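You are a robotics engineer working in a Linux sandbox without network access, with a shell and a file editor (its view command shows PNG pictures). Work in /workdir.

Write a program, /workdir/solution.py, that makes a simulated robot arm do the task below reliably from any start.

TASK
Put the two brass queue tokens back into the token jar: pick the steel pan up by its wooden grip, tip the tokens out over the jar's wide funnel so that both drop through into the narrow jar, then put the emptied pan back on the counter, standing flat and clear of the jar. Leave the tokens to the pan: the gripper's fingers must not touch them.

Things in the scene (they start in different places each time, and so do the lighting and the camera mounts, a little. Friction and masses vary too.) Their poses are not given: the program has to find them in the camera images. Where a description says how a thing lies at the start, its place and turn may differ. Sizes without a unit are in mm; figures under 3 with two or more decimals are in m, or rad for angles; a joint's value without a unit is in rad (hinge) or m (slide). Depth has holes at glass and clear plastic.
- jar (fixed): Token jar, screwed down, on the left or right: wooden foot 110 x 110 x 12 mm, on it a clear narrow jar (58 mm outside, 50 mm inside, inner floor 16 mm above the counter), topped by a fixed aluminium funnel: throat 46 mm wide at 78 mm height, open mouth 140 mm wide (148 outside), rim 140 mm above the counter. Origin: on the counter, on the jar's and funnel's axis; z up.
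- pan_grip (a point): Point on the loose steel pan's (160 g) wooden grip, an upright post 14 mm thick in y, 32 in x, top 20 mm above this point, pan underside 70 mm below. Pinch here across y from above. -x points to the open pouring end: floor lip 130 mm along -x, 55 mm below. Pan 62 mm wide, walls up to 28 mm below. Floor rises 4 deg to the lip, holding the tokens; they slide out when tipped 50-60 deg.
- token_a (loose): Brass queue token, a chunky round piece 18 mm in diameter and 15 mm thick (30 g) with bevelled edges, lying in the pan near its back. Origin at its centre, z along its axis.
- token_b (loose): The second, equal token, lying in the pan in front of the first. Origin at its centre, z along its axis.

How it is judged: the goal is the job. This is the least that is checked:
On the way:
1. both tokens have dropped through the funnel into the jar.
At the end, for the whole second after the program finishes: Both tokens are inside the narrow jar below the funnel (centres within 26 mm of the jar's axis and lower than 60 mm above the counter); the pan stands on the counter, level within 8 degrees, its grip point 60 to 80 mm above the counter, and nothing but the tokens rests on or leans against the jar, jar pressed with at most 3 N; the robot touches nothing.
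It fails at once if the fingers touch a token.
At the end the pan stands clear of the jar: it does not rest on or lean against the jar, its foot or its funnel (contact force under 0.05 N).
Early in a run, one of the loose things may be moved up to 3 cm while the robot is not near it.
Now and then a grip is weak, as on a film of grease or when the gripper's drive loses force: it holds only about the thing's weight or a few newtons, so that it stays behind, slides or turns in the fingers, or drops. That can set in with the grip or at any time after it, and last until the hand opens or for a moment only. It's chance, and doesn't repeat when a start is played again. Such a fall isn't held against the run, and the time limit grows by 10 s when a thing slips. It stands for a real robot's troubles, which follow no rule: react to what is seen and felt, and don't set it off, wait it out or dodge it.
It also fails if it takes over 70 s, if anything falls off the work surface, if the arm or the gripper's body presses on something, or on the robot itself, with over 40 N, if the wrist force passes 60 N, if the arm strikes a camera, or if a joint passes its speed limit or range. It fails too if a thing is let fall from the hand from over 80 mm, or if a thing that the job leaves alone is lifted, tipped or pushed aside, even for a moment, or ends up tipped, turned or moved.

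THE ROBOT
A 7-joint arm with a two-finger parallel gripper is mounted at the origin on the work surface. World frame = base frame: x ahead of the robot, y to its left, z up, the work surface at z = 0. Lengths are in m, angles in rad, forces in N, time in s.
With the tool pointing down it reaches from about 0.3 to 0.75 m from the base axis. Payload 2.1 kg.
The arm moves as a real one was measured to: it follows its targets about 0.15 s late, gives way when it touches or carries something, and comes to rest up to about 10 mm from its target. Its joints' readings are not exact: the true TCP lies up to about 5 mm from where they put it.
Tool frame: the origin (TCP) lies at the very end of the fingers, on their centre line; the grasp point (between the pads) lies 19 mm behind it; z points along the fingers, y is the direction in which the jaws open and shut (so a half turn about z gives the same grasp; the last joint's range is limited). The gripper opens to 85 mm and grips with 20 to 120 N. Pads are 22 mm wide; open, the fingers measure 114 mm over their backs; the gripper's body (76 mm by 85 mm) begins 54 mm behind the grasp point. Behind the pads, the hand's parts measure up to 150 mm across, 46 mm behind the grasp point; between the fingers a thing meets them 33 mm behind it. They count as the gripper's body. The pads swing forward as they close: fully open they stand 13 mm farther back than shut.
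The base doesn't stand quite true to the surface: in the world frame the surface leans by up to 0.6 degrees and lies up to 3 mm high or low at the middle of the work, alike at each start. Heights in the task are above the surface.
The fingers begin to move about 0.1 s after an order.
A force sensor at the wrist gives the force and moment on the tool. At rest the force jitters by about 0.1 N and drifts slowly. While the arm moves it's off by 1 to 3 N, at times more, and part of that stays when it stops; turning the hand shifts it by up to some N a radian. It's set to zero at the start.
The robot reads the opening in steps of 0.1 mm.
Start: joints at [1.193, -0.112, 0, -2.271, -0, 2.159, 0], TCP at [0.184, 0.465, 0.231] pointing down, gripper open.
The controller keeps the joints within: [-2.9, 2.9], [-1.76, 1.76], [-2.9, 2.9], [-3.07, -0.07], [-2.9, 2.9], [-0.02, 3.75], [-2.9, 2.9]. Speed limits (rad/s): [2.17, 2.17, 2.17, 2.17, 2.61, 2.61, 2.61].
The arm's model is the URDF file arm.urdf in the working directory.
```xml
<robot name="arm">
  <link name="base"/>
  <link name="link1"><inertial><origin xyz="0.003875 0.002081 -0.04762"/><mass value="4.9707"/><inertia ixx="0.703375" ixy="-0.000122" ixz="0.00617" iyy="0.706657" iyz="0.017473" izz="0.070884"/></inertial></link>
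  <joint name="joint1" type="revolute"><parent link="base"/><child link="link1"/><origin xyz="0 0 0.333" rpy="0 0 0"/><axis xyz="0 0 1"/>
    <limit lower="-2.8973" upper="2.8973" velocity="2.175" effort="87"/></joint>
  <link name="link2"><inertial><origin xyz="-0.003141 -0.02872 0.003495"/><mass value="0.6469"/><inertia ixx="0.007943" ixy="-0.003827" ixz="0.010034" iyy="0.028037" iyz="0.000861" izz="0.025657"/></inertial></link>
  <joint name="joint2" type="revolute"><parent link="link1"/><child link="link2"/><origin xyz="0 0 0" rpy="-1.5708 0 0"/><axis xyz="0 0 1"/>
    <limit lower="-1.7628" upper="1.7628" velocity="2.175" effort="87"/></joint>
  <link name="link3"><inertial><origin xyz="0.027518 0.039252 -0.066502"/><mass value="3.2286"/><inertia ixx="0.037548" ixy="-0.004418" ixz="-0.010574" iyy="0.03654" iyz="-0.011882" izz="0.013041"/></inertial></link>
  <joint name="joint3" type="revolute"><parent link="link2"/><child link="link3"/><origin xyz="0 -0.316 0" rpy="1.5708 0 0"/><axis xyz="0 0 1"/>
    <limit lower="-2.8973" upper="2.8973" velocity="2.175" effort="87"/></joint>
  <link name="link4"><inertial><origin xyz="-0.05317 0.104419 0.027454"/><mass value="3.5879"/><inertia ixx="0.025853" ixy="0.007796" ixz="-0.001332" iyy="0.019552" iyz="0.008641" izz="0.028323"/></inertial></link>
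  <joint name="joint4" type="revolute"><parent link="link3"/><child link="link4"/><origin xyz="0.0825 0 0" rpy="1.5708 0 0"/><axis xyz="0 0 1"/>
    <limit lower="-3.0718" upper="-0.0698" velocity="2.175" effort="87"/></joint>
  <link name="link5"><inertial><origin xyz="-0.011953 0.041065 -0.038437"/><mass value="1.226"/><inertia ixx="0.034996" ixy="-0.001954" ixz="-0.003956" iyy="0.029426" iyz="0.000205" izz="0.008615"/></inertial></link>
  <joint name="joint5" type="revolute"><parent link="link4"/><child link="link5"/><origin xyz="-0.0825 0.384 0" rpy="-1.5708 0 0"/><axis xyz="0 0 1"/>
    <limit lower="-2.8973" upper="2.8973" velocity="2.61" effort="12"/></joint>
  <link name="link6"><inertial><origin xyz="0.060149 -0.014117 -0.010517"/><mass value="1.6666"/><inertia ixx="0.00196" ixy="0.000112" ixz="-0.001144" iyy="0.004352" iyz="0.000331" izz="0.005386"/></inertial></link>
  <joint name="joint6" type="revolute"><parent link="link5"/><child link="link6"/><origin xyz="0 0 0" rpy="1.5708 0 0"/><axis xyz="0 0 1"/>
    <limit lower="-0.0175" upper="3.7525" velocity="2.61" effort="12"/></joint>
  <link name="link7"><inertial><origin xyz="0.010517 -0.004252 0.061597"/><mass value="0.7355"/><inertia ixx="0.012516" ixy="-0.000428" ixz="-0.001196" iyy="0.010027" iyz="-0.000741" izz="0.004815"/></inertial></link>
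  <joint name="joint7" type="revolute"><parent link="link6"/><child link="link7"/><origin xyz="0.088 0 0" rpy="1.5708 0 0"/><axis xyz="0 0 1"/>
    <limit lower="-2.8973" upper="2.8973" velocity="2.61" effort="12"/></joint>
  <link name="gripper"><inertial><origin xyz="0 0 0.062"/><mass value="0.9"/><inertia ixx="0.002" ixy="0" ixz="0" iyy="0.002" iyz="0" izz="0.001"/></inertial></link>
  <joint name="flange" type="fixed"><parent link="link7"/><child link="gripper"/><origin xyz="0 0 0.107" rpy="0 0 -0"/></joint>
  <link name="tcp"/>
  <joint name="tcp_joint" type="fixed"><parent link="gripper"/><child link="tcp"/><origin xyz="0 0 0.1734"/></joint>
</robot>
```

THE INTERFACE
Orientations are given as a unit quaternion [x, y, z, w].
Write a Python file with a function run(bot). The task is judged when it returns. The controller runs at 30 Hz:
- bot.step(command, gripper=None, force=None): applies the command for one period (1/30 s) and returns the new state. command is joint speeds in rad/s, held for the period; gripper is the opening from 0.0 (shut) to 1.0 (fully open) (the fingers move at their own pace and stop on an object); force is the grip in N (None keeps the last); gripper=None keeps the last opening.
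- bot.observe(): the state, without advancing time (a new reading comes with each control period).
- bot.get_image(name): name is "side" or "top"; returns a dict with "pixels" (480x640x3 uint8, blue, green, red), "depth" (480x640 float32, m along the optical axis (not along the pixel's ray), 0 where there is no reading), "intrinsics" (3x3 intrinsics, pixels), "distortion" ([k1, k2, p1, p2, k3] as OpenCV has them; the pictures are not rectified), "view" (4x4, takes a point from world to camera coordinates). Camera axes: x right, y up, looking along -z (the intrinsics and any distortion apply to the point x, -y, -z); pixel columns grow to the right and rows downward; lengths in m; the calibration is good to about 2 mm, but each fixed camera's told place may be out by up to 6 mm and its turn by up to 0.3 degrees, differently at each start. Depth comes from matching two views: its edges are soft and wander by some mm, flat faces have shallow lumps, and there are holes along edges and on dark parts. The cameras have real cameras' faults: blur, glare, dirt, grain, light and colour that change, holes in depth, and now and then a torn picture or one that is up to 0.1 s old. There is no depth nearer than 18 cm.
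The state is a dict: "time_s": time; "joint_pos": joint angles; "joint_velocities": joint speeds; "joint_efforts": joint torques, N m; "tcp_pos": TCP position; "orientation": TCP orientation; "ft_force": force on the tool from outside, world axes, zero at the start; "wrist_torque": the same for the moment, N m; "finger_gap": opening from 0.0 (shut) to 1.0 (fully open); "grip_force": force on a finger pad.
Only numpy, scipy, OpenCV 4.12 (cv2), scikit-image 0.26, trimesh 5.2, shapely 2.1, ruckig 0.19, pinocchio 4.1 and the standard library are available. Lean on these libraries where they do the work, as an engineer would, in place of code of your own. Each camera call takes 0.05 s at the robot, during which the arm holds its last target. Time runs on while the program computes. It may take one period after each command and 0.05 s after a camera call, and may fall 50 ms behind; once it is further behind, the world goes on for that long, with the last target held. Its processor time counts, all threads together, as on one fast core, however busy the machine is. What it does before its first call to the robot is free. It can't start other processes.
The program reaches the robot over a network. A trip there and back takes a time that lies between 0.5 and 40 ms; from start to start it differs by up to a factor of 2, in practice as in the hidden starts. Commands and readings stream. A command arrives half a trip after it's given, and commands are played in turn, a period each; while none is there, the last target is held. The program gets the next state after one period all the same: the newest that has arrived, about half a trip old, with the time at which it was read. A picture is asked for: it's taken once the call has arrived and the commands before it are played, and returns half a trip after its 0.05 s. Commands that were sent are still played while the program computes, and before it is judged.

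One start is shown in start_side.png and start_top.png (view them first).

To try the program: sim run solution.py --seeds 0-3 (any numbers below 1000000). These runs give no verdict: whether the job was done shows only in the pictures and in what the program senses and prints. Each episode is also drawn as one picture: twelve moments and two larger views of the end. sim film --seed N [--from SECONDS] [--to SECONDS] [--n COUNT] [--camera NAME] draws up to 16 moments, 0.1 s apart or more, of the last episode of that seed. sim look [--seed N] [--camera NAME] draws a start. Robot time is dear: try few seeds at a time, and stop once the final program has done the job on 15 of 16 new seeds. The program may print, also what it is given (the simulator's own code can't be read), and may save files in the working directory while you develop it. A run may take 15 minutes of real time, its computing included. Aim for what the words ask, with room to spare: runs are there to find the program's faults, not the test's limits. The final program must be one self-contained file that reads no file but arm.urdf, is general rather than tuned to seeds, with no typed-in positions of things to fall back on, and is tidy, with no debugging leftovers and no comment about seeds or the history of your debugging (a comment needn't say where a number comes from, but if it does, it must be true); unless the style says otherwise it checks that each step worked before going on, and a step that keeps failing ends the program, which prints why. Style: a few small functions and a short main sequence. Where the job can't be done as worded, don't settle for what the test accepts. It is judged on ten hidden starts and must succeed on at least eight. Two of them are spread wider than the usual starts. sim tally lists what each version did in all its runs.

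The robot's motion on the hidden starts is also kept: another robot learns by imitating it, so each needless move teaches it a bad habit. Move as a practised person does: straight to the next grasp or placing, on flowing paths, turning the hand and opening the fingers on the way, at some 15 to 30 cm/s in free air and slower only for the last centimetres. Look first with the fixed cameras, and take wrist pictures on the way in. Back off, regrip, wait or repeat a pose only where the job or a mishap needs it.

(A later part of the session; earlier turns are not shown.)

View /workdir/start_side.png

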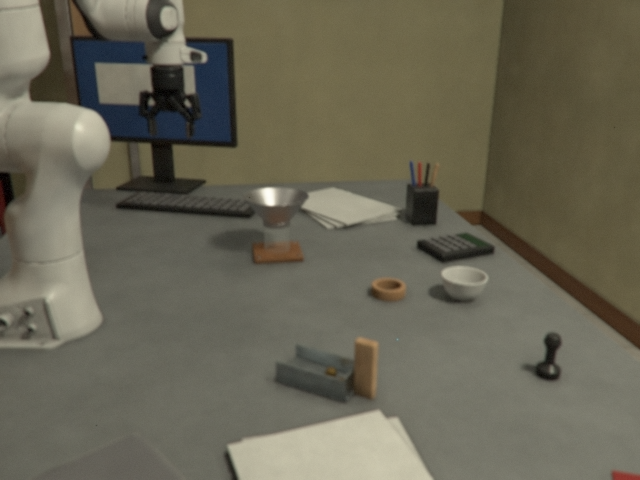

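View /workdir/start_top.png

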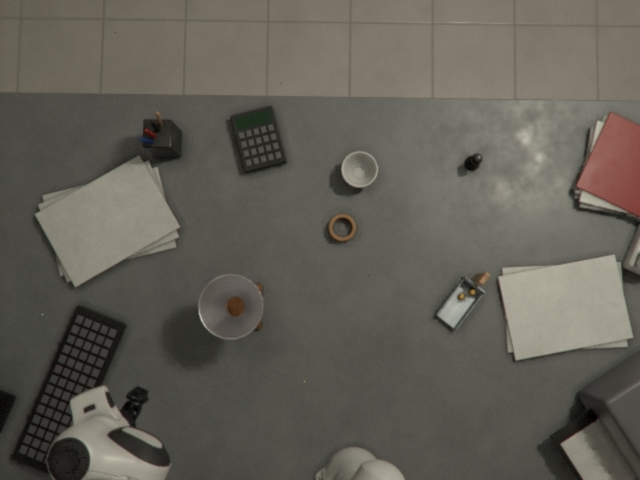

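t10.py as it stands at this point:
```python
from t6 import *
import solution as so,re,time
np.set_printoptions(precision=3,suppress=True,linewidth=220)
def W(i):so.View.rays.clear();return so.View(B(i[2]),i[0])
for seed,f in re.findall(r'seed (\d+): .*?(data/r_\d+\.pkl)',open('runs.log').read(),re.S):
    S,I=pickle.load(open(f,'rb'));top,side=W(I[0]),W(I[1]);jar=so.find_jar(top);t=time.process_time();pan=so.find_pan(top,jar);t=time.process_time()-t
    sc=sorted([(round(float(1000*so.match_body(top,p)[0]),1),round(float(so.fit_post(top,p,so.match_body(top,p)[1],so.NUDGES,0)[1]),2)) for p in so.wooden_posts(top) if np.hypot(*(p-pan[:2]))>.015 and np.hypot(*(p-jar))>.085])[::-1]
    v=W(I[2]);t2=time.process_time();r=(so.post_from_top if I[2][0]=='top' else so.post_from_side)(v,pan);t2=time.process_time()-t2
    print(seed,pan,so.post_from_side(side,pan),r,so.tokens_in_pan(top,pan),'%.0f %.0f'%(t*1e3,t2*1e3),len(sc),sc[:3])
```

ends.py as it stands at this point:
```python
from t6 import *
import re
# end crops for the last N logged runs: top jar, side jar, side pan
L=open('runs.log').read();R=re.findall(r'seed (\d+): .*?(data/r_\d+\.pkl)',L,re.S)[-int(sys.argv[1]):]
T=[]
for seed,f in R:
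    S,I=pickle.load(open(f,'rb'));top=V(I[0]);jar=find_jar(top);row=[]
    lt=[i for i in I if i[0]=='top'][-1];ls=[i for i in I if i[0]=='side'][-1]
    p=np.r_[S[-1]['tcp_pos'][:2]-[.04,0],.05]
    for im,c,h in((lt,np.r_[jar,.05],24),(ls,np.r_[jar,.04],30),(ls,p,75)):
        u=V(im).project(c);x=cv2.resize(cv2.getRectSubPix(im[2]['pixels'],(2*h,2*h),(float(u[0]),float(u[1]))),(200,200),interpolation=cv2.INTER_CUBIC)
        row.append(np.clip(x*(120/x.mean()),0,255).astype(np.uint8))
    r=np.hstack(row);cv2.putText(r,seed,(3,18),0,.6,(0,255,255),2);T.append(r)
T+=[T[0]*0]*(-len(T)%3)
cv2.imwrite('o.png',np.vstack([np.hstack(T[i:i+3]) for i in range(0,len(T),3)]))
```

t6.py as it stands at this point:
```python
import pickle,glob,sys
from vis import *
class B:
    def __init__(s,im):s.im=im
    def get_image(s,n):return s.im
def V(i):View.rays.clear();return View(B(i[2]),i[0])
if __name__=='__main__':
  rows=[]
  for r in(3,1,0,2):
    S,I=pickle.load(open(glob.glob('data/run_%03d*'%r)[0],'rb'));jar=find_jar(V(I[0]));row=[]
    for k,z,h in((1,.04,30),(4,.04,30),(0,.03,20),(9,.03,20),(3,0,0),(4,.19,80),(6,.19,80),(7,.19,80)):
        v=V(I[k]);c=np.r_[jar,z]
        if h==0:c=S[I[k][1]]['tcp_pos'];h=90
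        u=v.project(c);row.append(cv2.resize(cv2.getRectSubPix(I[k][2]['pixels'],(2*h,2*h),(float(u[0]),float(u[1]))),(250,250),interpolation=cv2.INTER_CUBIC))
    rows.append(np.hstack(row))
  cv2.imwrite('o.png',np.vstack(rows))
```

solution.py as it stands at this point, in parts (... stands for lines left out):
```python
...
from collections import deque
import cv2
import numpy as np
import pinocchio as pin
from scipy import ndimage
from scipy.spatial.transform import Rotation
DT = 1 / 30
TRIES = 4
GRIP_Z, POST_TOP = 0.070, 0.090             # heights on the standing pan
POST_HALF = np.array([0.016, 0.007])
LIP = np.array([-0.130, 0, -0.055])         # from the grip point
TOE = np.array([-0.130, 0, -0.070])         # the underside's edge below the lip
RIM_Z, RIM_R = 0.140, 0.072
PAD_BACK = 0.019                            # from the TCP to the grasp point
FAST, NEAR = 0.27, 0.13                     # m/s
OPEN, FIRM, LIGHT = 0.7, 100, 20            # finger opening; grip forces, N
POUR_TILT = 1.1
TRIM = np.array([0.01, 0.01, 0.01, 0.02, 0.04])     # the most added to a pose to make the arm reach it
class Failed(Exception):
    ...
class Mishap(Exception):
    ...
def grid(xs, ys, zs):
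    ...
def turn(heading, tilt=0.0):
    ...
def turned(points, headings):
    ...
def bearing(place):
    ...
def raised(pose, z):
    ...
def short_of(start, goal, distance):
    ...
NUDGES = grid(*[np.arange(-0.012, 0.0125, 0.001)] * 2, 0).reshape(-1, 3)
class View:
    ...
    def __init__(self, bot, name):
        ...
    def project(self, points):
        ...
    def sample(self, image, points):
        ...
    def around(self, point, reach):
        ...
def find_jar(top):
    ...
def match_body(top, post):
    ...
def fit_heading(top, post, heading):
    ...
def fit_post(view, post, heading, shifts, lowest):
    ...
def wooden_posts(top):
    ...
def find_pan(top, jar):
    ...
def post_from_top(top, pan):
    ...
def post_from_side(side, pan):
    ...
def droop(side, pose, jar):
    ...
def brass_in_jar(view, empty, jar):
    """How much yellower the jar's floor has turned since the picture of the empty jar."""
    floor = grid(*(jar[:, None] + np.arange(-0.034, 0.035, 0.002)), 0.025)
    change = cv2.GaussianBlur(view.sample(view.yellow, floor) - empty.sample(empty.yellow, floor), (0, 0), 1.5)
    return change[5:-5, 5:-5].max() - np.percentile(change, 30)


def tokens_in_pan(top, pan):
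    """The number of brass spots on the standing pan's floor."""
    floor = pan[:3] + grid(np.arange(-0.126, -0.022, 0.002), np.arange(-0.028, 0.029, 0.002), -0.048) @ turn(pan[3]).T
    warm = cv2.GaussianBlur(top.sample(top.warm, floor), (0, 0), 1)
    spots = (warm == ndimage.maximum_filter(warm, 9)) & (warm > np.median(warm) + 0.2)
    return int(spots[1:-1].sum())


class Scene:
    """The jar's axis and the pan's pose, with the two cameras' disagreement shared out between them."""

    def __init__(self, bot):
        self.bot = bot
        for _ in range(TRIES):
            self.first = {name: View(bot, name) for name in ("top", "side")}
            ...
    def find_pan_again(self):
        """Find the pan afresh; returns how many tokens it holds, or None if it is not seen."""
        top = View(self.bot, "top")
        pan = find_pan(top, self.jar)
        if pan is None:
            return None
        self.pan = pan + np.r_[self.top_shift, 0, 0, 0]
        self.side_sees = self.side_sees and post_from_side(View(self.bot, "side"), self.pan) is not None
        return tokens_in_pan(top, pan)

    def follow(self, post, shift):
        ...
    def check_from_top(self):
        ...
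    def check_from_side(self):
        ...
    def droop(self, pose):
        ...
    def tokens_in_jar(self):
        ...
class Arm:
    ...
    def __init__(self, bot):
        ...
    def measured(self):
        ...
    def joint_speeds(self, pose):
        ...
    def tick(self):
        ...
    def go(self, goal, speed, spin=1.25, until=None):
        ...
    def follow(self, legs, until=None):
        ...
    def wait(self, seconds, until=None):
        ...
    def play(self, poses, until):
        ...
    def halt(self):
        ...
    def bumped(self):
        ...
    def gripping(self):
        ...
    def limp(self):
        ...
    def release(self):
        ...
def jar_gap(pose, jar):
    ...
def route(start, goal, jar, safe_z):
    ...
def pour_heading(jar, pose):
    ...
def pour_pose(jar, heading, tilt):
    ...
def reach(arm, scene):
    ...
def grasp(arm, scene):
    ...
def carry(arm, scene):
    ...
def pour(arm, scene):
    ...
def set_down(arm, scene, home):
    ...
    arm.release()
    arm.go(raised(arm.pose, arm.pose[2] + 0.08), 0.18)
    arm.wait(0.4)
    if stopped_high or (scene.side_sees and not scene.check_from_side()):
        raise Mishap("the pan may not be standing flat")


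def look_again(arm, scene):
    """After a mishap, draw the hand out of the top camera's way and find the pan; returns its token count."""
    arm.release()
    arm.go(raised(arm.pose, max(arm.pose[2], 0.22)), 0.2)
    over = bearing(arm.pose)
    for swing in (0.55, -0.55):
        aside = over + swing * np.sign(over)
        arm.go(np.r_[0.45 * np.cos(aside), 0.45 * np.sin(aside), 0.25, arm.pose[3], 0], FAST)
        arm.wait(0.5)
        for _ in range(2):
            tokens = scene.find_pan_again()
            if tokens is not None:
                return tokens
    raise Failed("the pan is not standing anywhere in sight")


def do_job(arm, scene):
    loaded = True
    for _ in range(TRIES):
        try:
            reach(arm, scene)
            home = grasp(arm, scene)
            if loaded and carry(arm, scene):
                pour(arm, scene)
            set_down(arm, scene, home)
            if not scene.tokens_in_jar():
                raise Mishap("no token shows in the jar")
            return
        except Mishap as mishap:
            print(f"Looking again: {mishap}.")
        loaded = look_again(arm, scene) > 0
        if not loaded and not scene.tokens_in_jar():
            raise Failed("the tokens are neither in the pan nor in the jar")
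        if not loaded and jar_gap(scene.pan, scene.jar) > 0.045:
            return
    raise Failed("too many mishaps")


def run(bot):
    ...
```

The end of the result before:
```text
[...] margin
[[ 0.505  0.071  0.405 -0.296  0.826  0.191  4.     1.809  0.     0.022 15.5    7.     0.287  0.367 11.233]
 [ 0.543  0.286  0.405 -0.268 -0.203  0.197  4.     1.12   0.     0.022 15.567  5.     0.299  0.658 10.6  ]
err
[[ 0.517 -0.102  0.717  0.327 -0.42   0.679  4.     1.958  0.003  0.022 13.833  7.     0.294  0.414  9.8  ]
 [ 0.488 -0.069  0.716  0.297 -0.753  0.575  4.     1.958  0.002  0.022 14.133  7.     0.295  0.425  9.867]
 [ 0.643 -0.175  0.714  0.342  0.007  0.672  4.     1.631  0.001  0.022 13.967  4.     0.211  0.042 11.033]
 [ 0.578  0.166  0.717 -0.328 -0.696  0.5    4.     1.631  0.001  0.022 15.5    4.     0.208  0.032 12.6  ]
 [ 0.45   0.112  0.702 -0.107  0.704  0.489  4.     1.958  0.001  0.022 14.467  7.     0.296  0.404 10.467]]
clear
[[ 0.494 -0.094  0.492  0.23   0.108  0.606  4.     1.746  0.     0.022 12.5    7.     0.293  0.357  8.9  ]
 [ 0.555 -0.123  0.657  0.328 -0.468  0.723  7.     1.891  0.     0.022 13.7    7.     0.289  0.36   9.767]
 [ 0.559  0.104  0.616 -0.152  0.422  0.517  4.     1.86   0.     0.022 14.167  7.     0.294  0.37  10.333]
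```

```bash
cd /workdir; python3 - <<'E'
s=open('solution.py').read()
def rep(a,b):
    global s
    assert s.count(a)==1,a
    s=s.replace(a,b)
i=s.index("def tokens_in_pan");j=s.index("class Scene")
s=s[:i]+'''def brass_in_pan(top, pan):
    """Whether brass shows on the standing pan's floor."""
    floor = pan[:3] + grid(np.arange(-0.126, -0.027, 0.002), np.arange(-0.028, 0.029, 0.002), -0.048) @ turn(pan[3]).T
    warm, yellow = (top.sample(image, floor) for image in (top.warm, top.yellow))
    return np.sum((warm > np.median(warm) + 0.2) & (yellow > np.median(yellow) + 0.06)) > 10


'''+s[j:]
rep("return tokens_in_pan(top, pan)","return brass_in_pan(top, pan)")
rep("returns how many tokens it holds, or","returns whether it holds tokens, or")
rep("returns its token count","returns whether it holds tokens")
rep('''            tokens = scene.find_pan_again()
            if tokens is not None:
                return tokens''','''            loaded = scene.find_pan_again()
            if loaded is not None:
                return loaded''')
rep("look_again(arm, scene) > 0","look_again(arm, scene)")
open('solution.py','w').write(s)
E
sed -i 's/tokens_in_pan/brass_in_pan/' logwrap.txt t10.py; python3 t10.py | grep -c True
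cat > inj.py <<'E'
# test-only fault injection; usage: inj.py MODE SEEDS
import sys,subprocess
mode=sys.argv[1]
code='''
MODE=%r
_F={'n':0,'ph':''}
def _ph(n):
    f=globals()[n]
    def g(*a):_F['ph']=n;_F['k']=0;return f(*a)
    globals()[n]=g
for _n in('carry','pour','set_down','look_again'):_ph(_n)
_st=_Log.step
def _step(s,c,gripper=None,force=None):
    _F['k']=_F.get('k',0)+1
    if MODE[0]=='w':
        ph,k0,n,g=MODE[2:].split(',')
        if _F['ph']==ph and _F['k']==int(k0) and not _F.get('done'):_F['n']=int(n);_F['done']=1;print('inject',s.S[-1]['time_s'])
        if _F['n']>0 and gripper==0:_F['n']-=1;gripper=float(g)
        else:_F['n']=0
    return _st(s,c,gripper,force)
_Log.step=_step
if MODE[0]=='m':
    _si=Scene.__init__
    def _s(s,b):_si(s,b);s.pan[:2]+=eval(MODE[2:])
    Scene.__init__=_s
'''%mode
open('dbgi.py','w').write(open('solution.py').read()+open('logwrap.txt').read()+code)
subprocess.run("sim run dbgi.py --seeds %s | sed 's/(forces smoothed.*limit)//' | tee -a runs.log"%sys.argv[2],shell=True)
E
python3 inj.py m:0.02,-0.022 11; python3 inj.py m:-0.02,0.022 12; python3 inj.py w:set_down,20,8,0.163 14
```

```text
18
seed 11: ran (14.81 s)
  peaks : {'wrist_N': 4.01, 'joint_speed': 0.71}
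  printed:
    Done: brass shows in the jar and the pan is back on the counter.
    find_jar@0.0=[ 0.438 -0.081] find_pan@0.0=[ 0.493  0.123  0.07  -0.506  0.   ] post_from_side@0.0=None post_from_top@1.8=[0.492 0.122] droop@4.4=0.0 droop@6.1=0.06 droop@10.8=0.062 brass_in_jar@13.4=0.095
    data/r_28338.pkl
seed 11 drawn, picture: /workdir/pics/film_31_11.png
1 run
seed 12: ran (17.53 s)
  peaks : {'wrist_N': 4.28, 'joint_speed': 0.54}
  printed:
    The grip is weak: gripping again.
    Done: brass shows in the jar and the pan is back on the counter.
    find_jar@0.0=[0.489 0.171] find_pan@0.0=[ 0.456 -0.208  0.07  -0.401  0.   ] post_from_side@0.0=[ 0.449 -0.203] post_from_side@3.1=[ 0.449 -0.203] droop@3.1=-0.021 droop@6.9=-0.005 droop@8.8=-0.014 droop@13.5=0.004 post_from_side@16.1=[ 0.45  -0.198] droop@16.1=-0.026 brass_in_jar@16.1=0.153
    LOWGRIP 4.7333 6.1 16
    data/r_72242.pkl
seed 12 drawn, picture: /workdir/pics/film_32_12.png
1 run
seed 14: ran (15.63 s)
  peaks : {'wrist_N': 4.45, 'joint_speed': 0.69}
  printed:
    inject 10.5083
    Done: brass shows in the jar and the pan is back on the counter.
    find_jar@0.0=[0.522 0.124] find_pan@0.0=[ 0.543 -0.149  0.07   0.244  0.   ] post_from_side@0.0=[ 0.545 -0.147] post_from_side@3.2=[ 0.545 -0.147] droop@3.2=-0.021 droop@5.3=0.001 droop@7.0=-0.027 droop@11.6=0.013 post_from_side@14.2=[ 0.544 -0.141] droop@14.2=-0.014 brass_in_jar@14.2=0.149
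    LOWGRIP 4.6 10.9083 5
    data/r_22676.pkl
seed 14 drawn, picture: /workdir/pics/film_33_14.png
1 run
```

```bash
cd /workdir; python3 - <<'E'
import pickle
S,I=pickle.load(open('data/r_22676.pkl','rb'))
print([(round(s['grip_force']),round(s['finger_gap'],4)) for s in S if 10.5<s['time_s']<11.1])
E
python3 inj.py w:set_down,20,8,0.1665 14;python3 inj.py w:set_down,45,30,0.2 16
```

```text
[(102, 0.149), (102, 0.149), (102, 0.149), (102, 0.149), (33, 0.1591), (7, 0.1624), (5, 0.1624), (5, 0.1624), (5, 0.1624), (5, 0.1624), (5, 0.1624), (5, 0.1624), (63, 0.1541), (97, 0.1507), (97, 0.1507), (97, 0.1507), (97, 0.1507), (97, 0.1507)]
seed 14: ran (14.36 s)
  peaks : {'wrist_N': 4.45, 'joint_speed': 0.69}
  printed:
    inject 10.5083
    Looking again: the pan has slipped out of the fingers.
    Traceback (most recent call last):
    numpy._core._exceptions._UFuncOutputCastingError: Cannot cast ufunc 'multiply' output from dtype('float64') to dtype('bool') with casting rule 'same_kind'
    
    During handling of the above exception, another exception occurred:
    
    Traceback (most recent call last):
      File "/workdir/dbgi.py", line 573, in run
        try:_run(L)
            ~~~~^^^
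      File "/workdir/dbgi.py", line 546, in run
        do_job(arm, Scene(bot))
        ~~~~~~^^^^^^^^^^^^^^^^^
      File "/workdir/dbgi.py", line 535, in do_job
        loaded = look_again(arm, scene)
      File "/workdir/dbgi.py", line 585, in g
        def g(*a):_F['ph']=n;_F['k']=0;return f(*a)
                                              ~^^^^
      File "/workdir/dbgi.py", line 515, in look_again
        loaded = scene.find_pan_again()
      File "/workdir/dbgi.py", line 275, in find_pan_again
        return brass_in_pan(top, pan)
      File "/workdir/dbgi.py", line 567, in g
        r=f(*a);_L[0].N.append('%s@%.1f=%s'%(n,_A[0].state['time_s'],np.round(r,3) if r is not None else r));return r
                                                                     ~~~~~~~~^^^^^
    numpy._core._exceptions._UFuncOutputCastingError: Cannot cast ufunc 'multiply' output from dtype('float64') to dtype('bool') with casting rule 'same_kind'
    
    find_jar@0.0=[0.522 0.124] find_pan@0.0=[ 0.543 -0.149  0.07   0.244  0.   ] post_from_side@0.0=[ 0.545 -0.147] post_from_side@3.2=[ 0.545 -0.147] droop@3.2=-0.021 droop@5.3=0.001 droop@7.0=-0.027 find_pan@12.9=[ 0.597 -0.125  0.07  -1.187  0.   ] post_from_side@12.9=[ 0.594 -0.12 ]
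    LOWGRIP 4.6 10.9083 5
    data/r_22676.pkl
seed 14 drawn, picture: /workdir/pics/film_34_14.png
1 run
seed 16: ran (16.32 s)
  peaks : {'wrist_N': 3.9, 'joint_speed': 0.69}
  printed:
    inject 11.2
    The pan has turned in the fingers: laying it down.
    Looking again: the pan has slipped out of the fingers.
    Traceback (most recent call last):
    numpy._core._exceptions._UFuncOutputCastingError: Cannot cast ufunc 'multiply' output from dtype('float64') to dtype('bool') with casting rule 'same_kind'
    
    During handling of the above exception, another exception occurred:
    
    Traceback (most recent call last):
      File "/workdir/dbgi.py", line 573, in run
        try:_run(L)
            ~~~~^^^
      File "/workdir/dbgi.py", line 546, in run
        do_job(arm, Scene(bot))
        ~~~~~~^^^^^^^^^^^^^^^^^
      File "/workdir/dbgi.py", line 535, in do_job
        loaded = look_again(arm, scene)
      File "/workdir/dbgi.py", line 585, in g
        def g(*a):_F['ph']=n;_F['k']=0;return f(*a)
                                              ~^^^^
      File "/workdir/dbgi.py", line 515, in look_again
        loaded = scene.find_pan_again()
      File "/workdir/dbgi.py", line 275, in find_pan_again
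        return brass_in_pan(top, pan)
      File "/workdir/dbgi.py", line 567, in g
        r=f(*a);_L[0].N.append('%s@%.1f=%s'%(n,_A[0].state['time_s'],np.round(r,3) if r is not None else r));return r
                                                                     ~~~~~~~~^^^^^
    numpy._core._exceptions._UFuncOutputCastingError: Cannot cast ufunc 'multiply' output from dtype('float64') to dtype('bool') with casting rule 'same_kind'
    
    find_jar@0.0=[0.534 0.092] find_pan@0.0=[ 0.489 -0.12   0.07   0.227  0.   ] post_from_side@0.0=[ 0.49  -0.115] post_from_side@3.0=[ 0.49  -0.116] droop@3.0=0.01 droop@5.2=0.012 droop@6.8=-0.015 droop@11.4=0.322 find_pan@14.8=[ 0.416 -0.155  0.07  -0.07   0.   ] post_from_side@14.8=[ 0.419 -0.153]
    LOWGRIP 4.4667 12.475 7
    data/r_82035.pkl
seed 16 drawn, picture: /workdir/pics/film_35_16.png
1 run
```

```bash
cd /workdir; sed -i 's/np.round(r,3)/np.round(np.asarray(r,float),3)/' logwrap.txt; sim film --seed 16 --from 11.1 --to 13.4 --n 16 --camera side; cp pics/part_*_16.png a.png
```

View /workdir/a.png

View /workdir/pics/film_34_14.png

```text
picture: /workdir/pics/part_1_16.png
```

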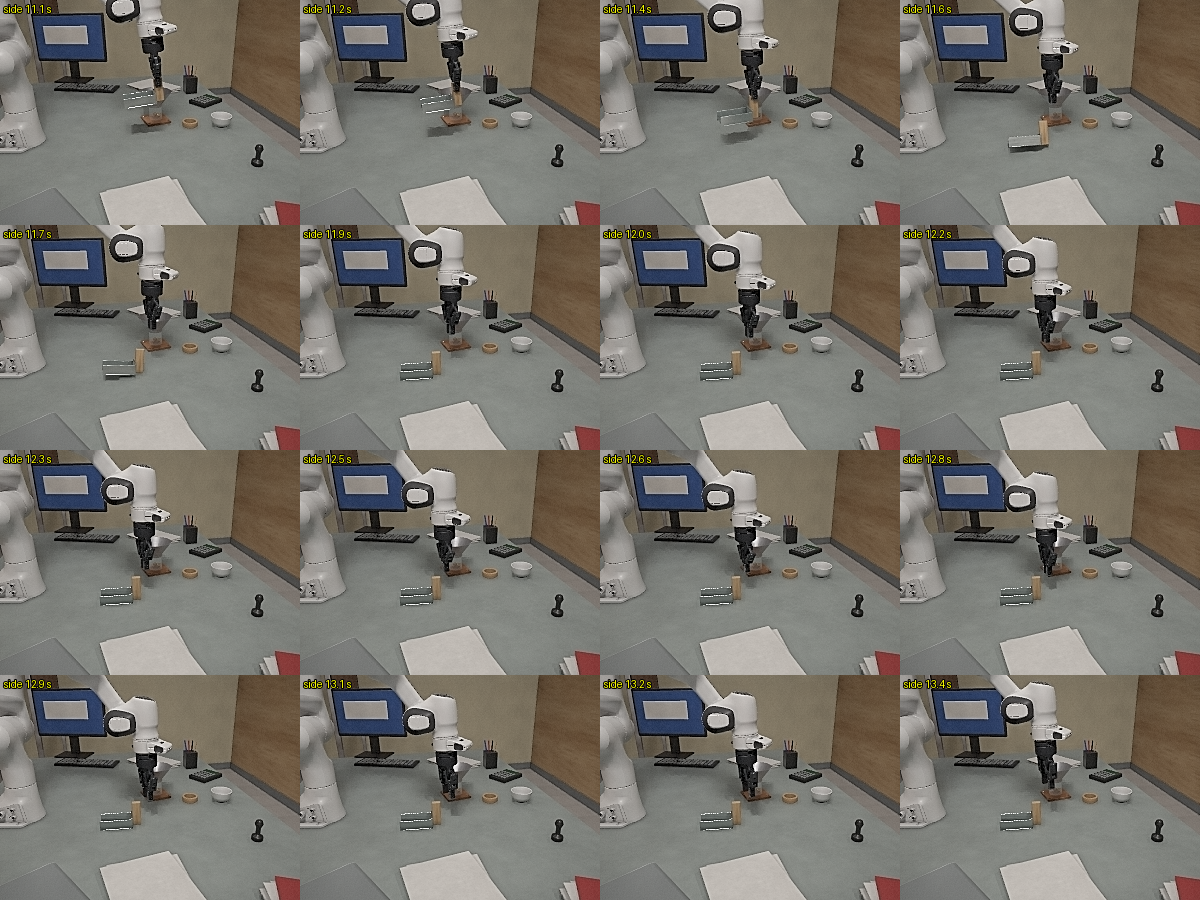

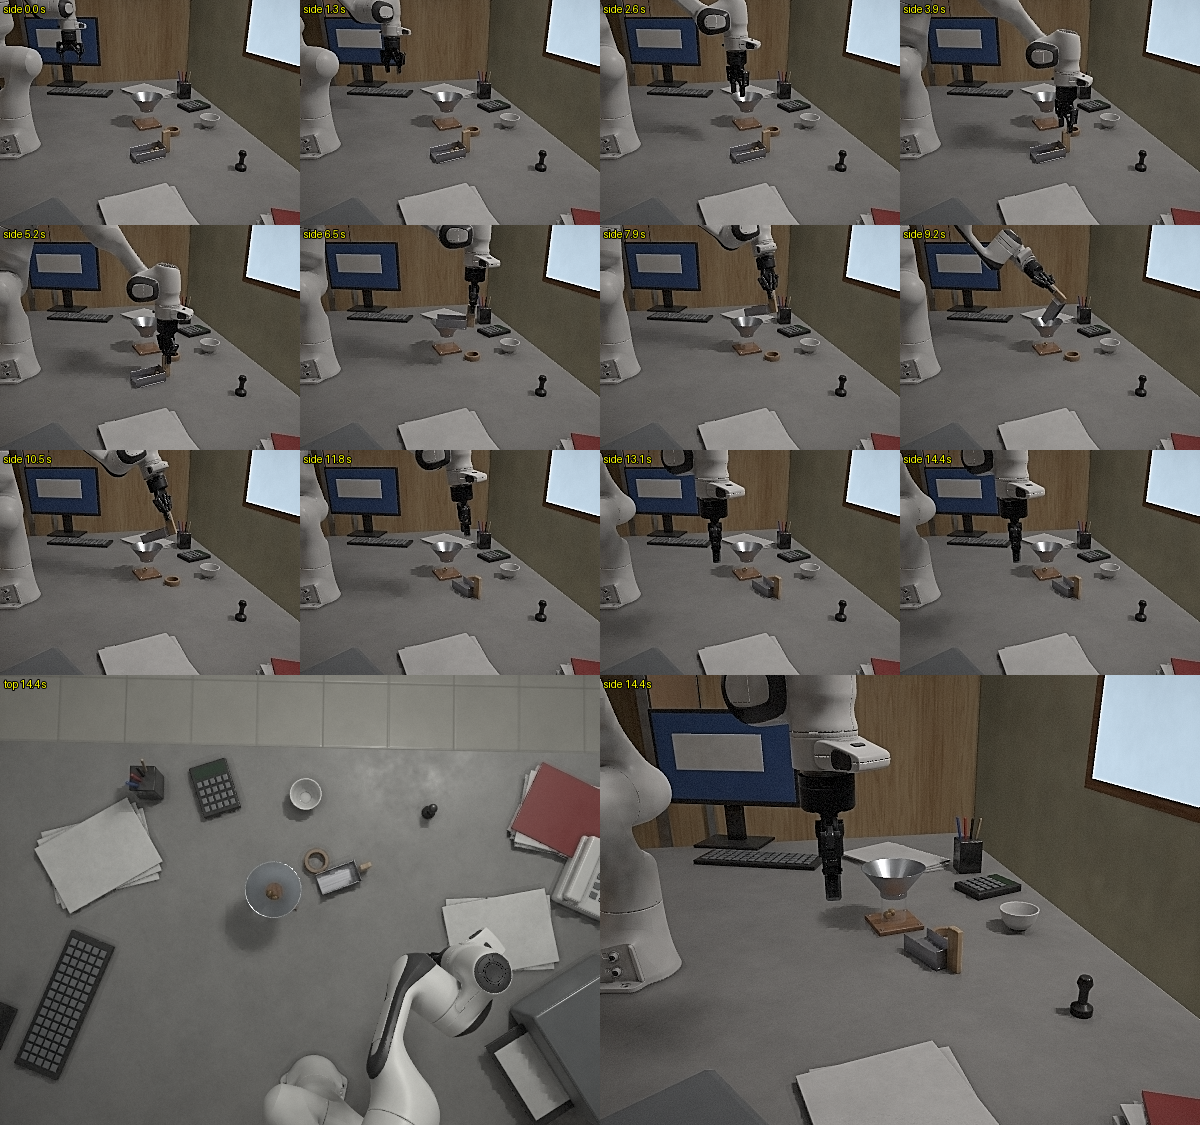

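```bash
cd /workdir; sed -i 's/0.45 \* np.sin(aside), 0.25,/0.45 * np.sin(aside), 0.28,/' solution.py; python3 inj.py w:set_down,30,10,0.1641 14;python3 inj.py w:carry,25,12,0.163 16
```

```text
seed 14: ran (14.87 s)
  peaks : {'wrist_N': 4.45, 'joint_speed': 0.69}
  printed:
    inject 10.8417
    Looking again: the pan has slipped out of the fingers.
    Done: brass shows in the jar and the pan is back on the counter.
    find_jar@0.0=[0.522 0.124] find_pan@0.0=[ 0.543 -0.149  0.07   0.244  0.   ] post_from_side@0.0=[ 0.545 -0.147] post_from_side@3.2=[ 0.545 -0.147] droop@3.2=-0.021 droop@5.3=0.001 droop@7.0=-0.027 find_pan@13.3=[ 0.584 -0.112  0.07  -0.052  0.   ] post_from_side@13.3=[ 0.589 -0.109] brass_in_pan@13.3=0.0 brass_in_jar@13.3=0.141
    LOWGRIP 4.6 11.3083 5
    data/r_22676.pkl
seed 14 drawn, picture: /workdir/pics/film_36_14.png
1 run
seed 16: ran (13.26 s, 0.05 s of it while the program computed)
  peaks : {'wrist_N': 5.39, 'joint_speed': 0.45}
  printed:
    The grip is weak: gripping again.
    inject 7.5667
    Done: brass shows in the jar and the pan is back on the counter.
    find_jar@0.0=[0.534 0.092] find_pan@0.0=[ 0.489 -0.12   0.07   0.227  0.   ] post_from_side@0.0=[ 0.49  -0.115] post_from_side@3.1=[ 0.49  -0.118] droop@3.1=-0.014 droop@6.7=0.009 droop@9.2=0.036 post_from_side@11.8=[ 0.491 -0.12 ] droop@11.8=-0.013 brass_in_jar@11.8=0.103
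    LOWGRIP 4.5167 8.1 19
    data/r_82035.pkl
seed 16 drawn, picture: /workdir/pics/film_37_16.png
1 run
```

```bash
cd /workdir; python3 ends.py 3; cat > t11.py <<'E'
from t6 import *
import solution as so,glob
def W(i):so.View.rays.clear();return so.View(B(i[2]),i[0])
def brass(view,empty,jar):
    floor = grid(*(jar[:, None] + np.arange(-0.034, 0.035, 0.002)), 0.025)
    change = cv2.GaussianBlur(view.sample(view.yellow, floor) - empty.sample(empty.yellow, floor), (0, 0), 1.5)
    warm=view.sample(view.warm,floor)
    c=change-np.percentile(change,30);c[warm<.25]=0
    return round(float(c[5:-5,5:-5].max()),3)
for f in sorted(glob.glob('data/r_*.pkl')):
    S,I=pickle.load(open(f,'rb'));F={'top':W(I[0]),'side':W(I[1])};jar=so.find_jar(F['top'])
    print(f,[(i[0][0],round(float(so.brass_in_jar(W(i),F[i[0]],jar)),3),brass(W(i),F[i[0]],jar)) for i in I[2:]])
E
python3 t11.py
```

View /workdir/o.png

```text
data/r_17046.pkl [('s', 0.008, 0.008), ('s', 0.007, 0.007), ('s', 0.01, 0.01), ('s', 0.084, 0.084), ('s', 0.082, 0.082), ('t', 0.254, 0.254), ('s', 0.087, 0.087)]
data/r_22676.pkl [('s', 0.009, 0.008), ('s', 0.013, 0.013), ('s', 0.007, 0.006), ('t', 0.127, 0.127), ('s', 0.058, 0.058), ('t', 0.142, 0.142)]
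data/r_28338.pkl [('t', 0.007, 0.0), ('s', 0.011, 0.011), ('s', 0.01, 0.01), ('s', 0.096, 0.096), ('t', 0.095, 0.095)]
data/r_31700.pkl [('s', 0.01, 0.01), ('s', 0.011, 0.011), ('s', 0.008, 0.008), ('s', 0.079, 0.079), ('s', 0.097, 0.097), ('t', 0.245, 0.245), ('s', 0.095, 0.095)]
data/r_39832.pkl [('s', 0.053, 0.024), ('s', 0.057, 0.002), ('s', 0.005, 0.004), ('s', 0.079, 0.079), ('t', 0.135, 0.135), ('s', 0.095, 0.095)]
data/r_49339.pkl [('s', 0.006, 0.004), ('s', 0.008, 0.005), ('s', 0.008, 0.008), ('s', 0.031, 0.0), ('t', 0.235, 0.235), ('s', 0.057, 0.057)]
data/r_50527.pkl [('s', 0.032, 0.032), ('s', 0.035, 0.035), ('s', 0.03, 0.03), ('s', 0.115, 0.115), ('s', 0.099, 0.099), ('t', 0.174, 0.174), ('s', 0.143, 0.143)]
data/r_5146.pkl [('s', 0.01, 0.01), ('s', 0.009, 0.009), ('s', 0.007, 0.007), ('s', 0.069, 0.069), ('t', 0.132, 0.132), ('s', 0.068, 0.068)]
data/r_51642.pkl [('s', 0.007, 0.007), ('s', 0.007, 0.005), ('s', 0.008, 0.008), ('s', 0.052, 0.052), ('t', 0.17, 0.17), ('s', 0.055, 0.055)]
data/r_54372.pkl [('s', 0.1, 0.014), ('s', 0.048, 0.031), ('s', 0.011, 0.011), ('s', 0.071, 0.071), ('s', 0.093, 0.093), ('t', 0.124, 0.124), ('s', 0.064, 0.064)]
data/r_72242.pkl [('s', 0.028, 0.007), ('s', 0.037, 0.017), ('s', 0.011, 0.011), ('s', 0.036, 0.033), ('s', 0.039, 0.039), ('t', 0.153, 0.153)]
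data/r_74012.pkl [('s', 0.005, 0.005), ('s', 0.006, 0.005), ('s', 0.005, 0.005), ('s', 0.067, 0.067), ('s', 0.07, 0.07), ('t', 0.228, 0.228), ('s', 0.075, 0.075)]
data/r_82035.pkl [('s', 0.016, 0.009), ('s', 0.073, 0.024), ('s', 0.069, 0.067), ('s', 0.014, 0.014), ('t', 0.104, 0.104)]
data/r_88.pkl [('s', 0.034, 0.034), ('s', 0.042, 0.042), ('s', 0.04, 0.04), ('s', 0.103, 0.103), ('t', 0.153, 0.153), ('s', 0.081, 0.081)]
data/r_91076.pkl [('s', 0.04, 0.04), ('s', 0.03, 0.03), ('s', 0.042, 0.042), ('s', 0.11, 0.11), ('t', 0.204, 0.204), ('s', 0.122, 0.122)]
data/r_94588.pkl [('t', 0.017, 0.016), ('s', 0.006, 0.005), ('s', 0.011, 0.008), ('s', 0.077, 0.077), ('t', 0.173, 0.173)]
data/r_95557.pkl [('s', 0.007, 0.007), ('s', 0.007, 0.007), ('s', 0.028, 0.028), ('s', 0.106, 0.106), ('t', 0.188, 0.188), ('s', 0.103, 0.103)]
data/r_96842.pkl [('s', 0.006, 0.006), ('s', 0.006, 0.006), ('s', 0.006, 0.006), ('s', 0.046, 0.046), ('s', 0.048, 0.048), ('s', 0.034, 0.034), ('t', 0.12, 0.12), ('s', 0.032, 0.032)]
```

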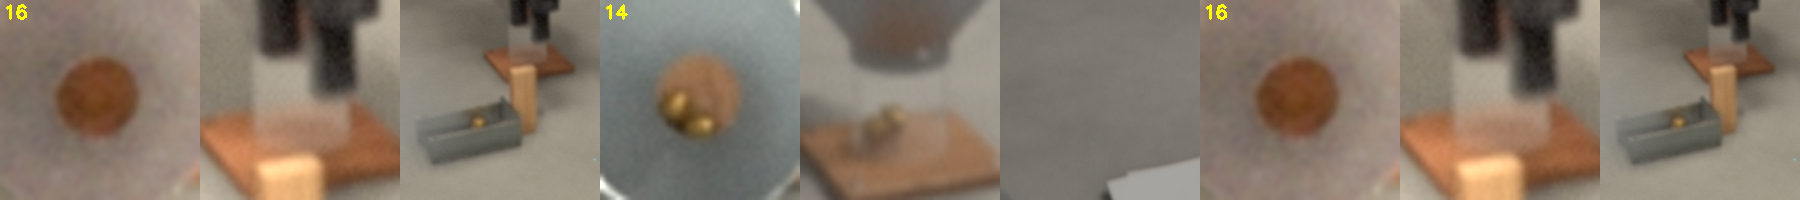

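```bash
cd /workdir; cat > t12.py <<'E'
from t6 import *
import solution as so,glob
def W(i):
    so.View.rays.clear();v=so.View(B(i[2]),i[0]);v.c=cv2.GaussianBlur(i[2]['pixels'].astype(np.float32),(3,3),.6);return v
def feats(view,empty,jar):
    floor = grid(*(jar[:, None] + np.arange(-0.034, 0.035, 0.002)), 0.025);o=[]
    A,Bb=[cv2.GaussianBlur(v.sample(v.c,floor),(0,0),1.5) for v in(view,empty)]
    for off,w in((5,[-.5,1,-.5]),(5,[0,1,-1]),(25,[-.5,1,-.5]),(15,[-.25,1,-.75])):
        c=(np.log(A+off)-np.log(Bb+off))@w;o.append(c[5:-5,5:-5].max()-np.percentile(c,30))
    return o
P={'top':[],'side':[]};N={'top':[],'side':[]}
for f in sorted(glob.glob('data/r_*.pkl'))+sorted(glob.glob('data/run_*')):
    S,I=pickle.load(open(f,'rb'));F={'top':W(I[0]),'side':W(I[1])};jar=so.find_jar(F['top'])
    k=[i for i,s in enumerate(S) if s['ref'][4]>.9];k=k[0] if k else 1e9
    for i in I[2:]:
        if i[1]>k and i[1]<len(S)-3 and i[0]=='top':continue
        (P if i[1]>k else N)[i[0]].append(feats(W(i),F[i[0]],jar))
for i in range(8):
    d=pickle.load(open(f'data/s{i}.pkl','rb'));top=W(('top',0,d['top'][0]));jar=so.find_jar(top)
    for k in(1,2):N['top'].append(feats(W(('top',0,d['top'][k])),top,jar))
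np.set_printoptions(precision=3,suppress=True,linewidth=220)
for n in P:print(n,len(P[n]),len(N[n]));print(np.sort(P[n],0)[:5].T);print(np.sort(N[n],0)[::-1][:5].T)
E
python3 t12.py
```

```text
top 22 19
[[0.097 0.123 0.125 0.125 0.126]
 [0.039 0.039 0.048 0.053 0.056]
 [0.086 0.093 0.096 0.096 0.099]
 [0.068 0.069 0.075 0.076 0.077]]
[[0.103 0.074 0.062 0.048 0.039]
 [0.076 0.052 0.043 0.043 0.039]
 [0.054 0.053 0.047 0.035 0.03 ]
 [0.058 0.055 0.044 0.033 0.032]]
side 50 61
[[0.03  0.032 0.034 0.036 0.039]
 [0.014 0.014 0.016 0.018 0.019]
 [0.021 0.026 0.028 0.031 0.034]
 [0.013 0.014 0.017 0.017 0.017]]
[[0.095 0.074 0.069 0.056 0.053]
 [0.323 0.318 0.241 0.183 0.173]
 [0.061 0.06  0.05  0.036 0.036]
 [0.176 0.141 0.14  0.105 0.101]]
```

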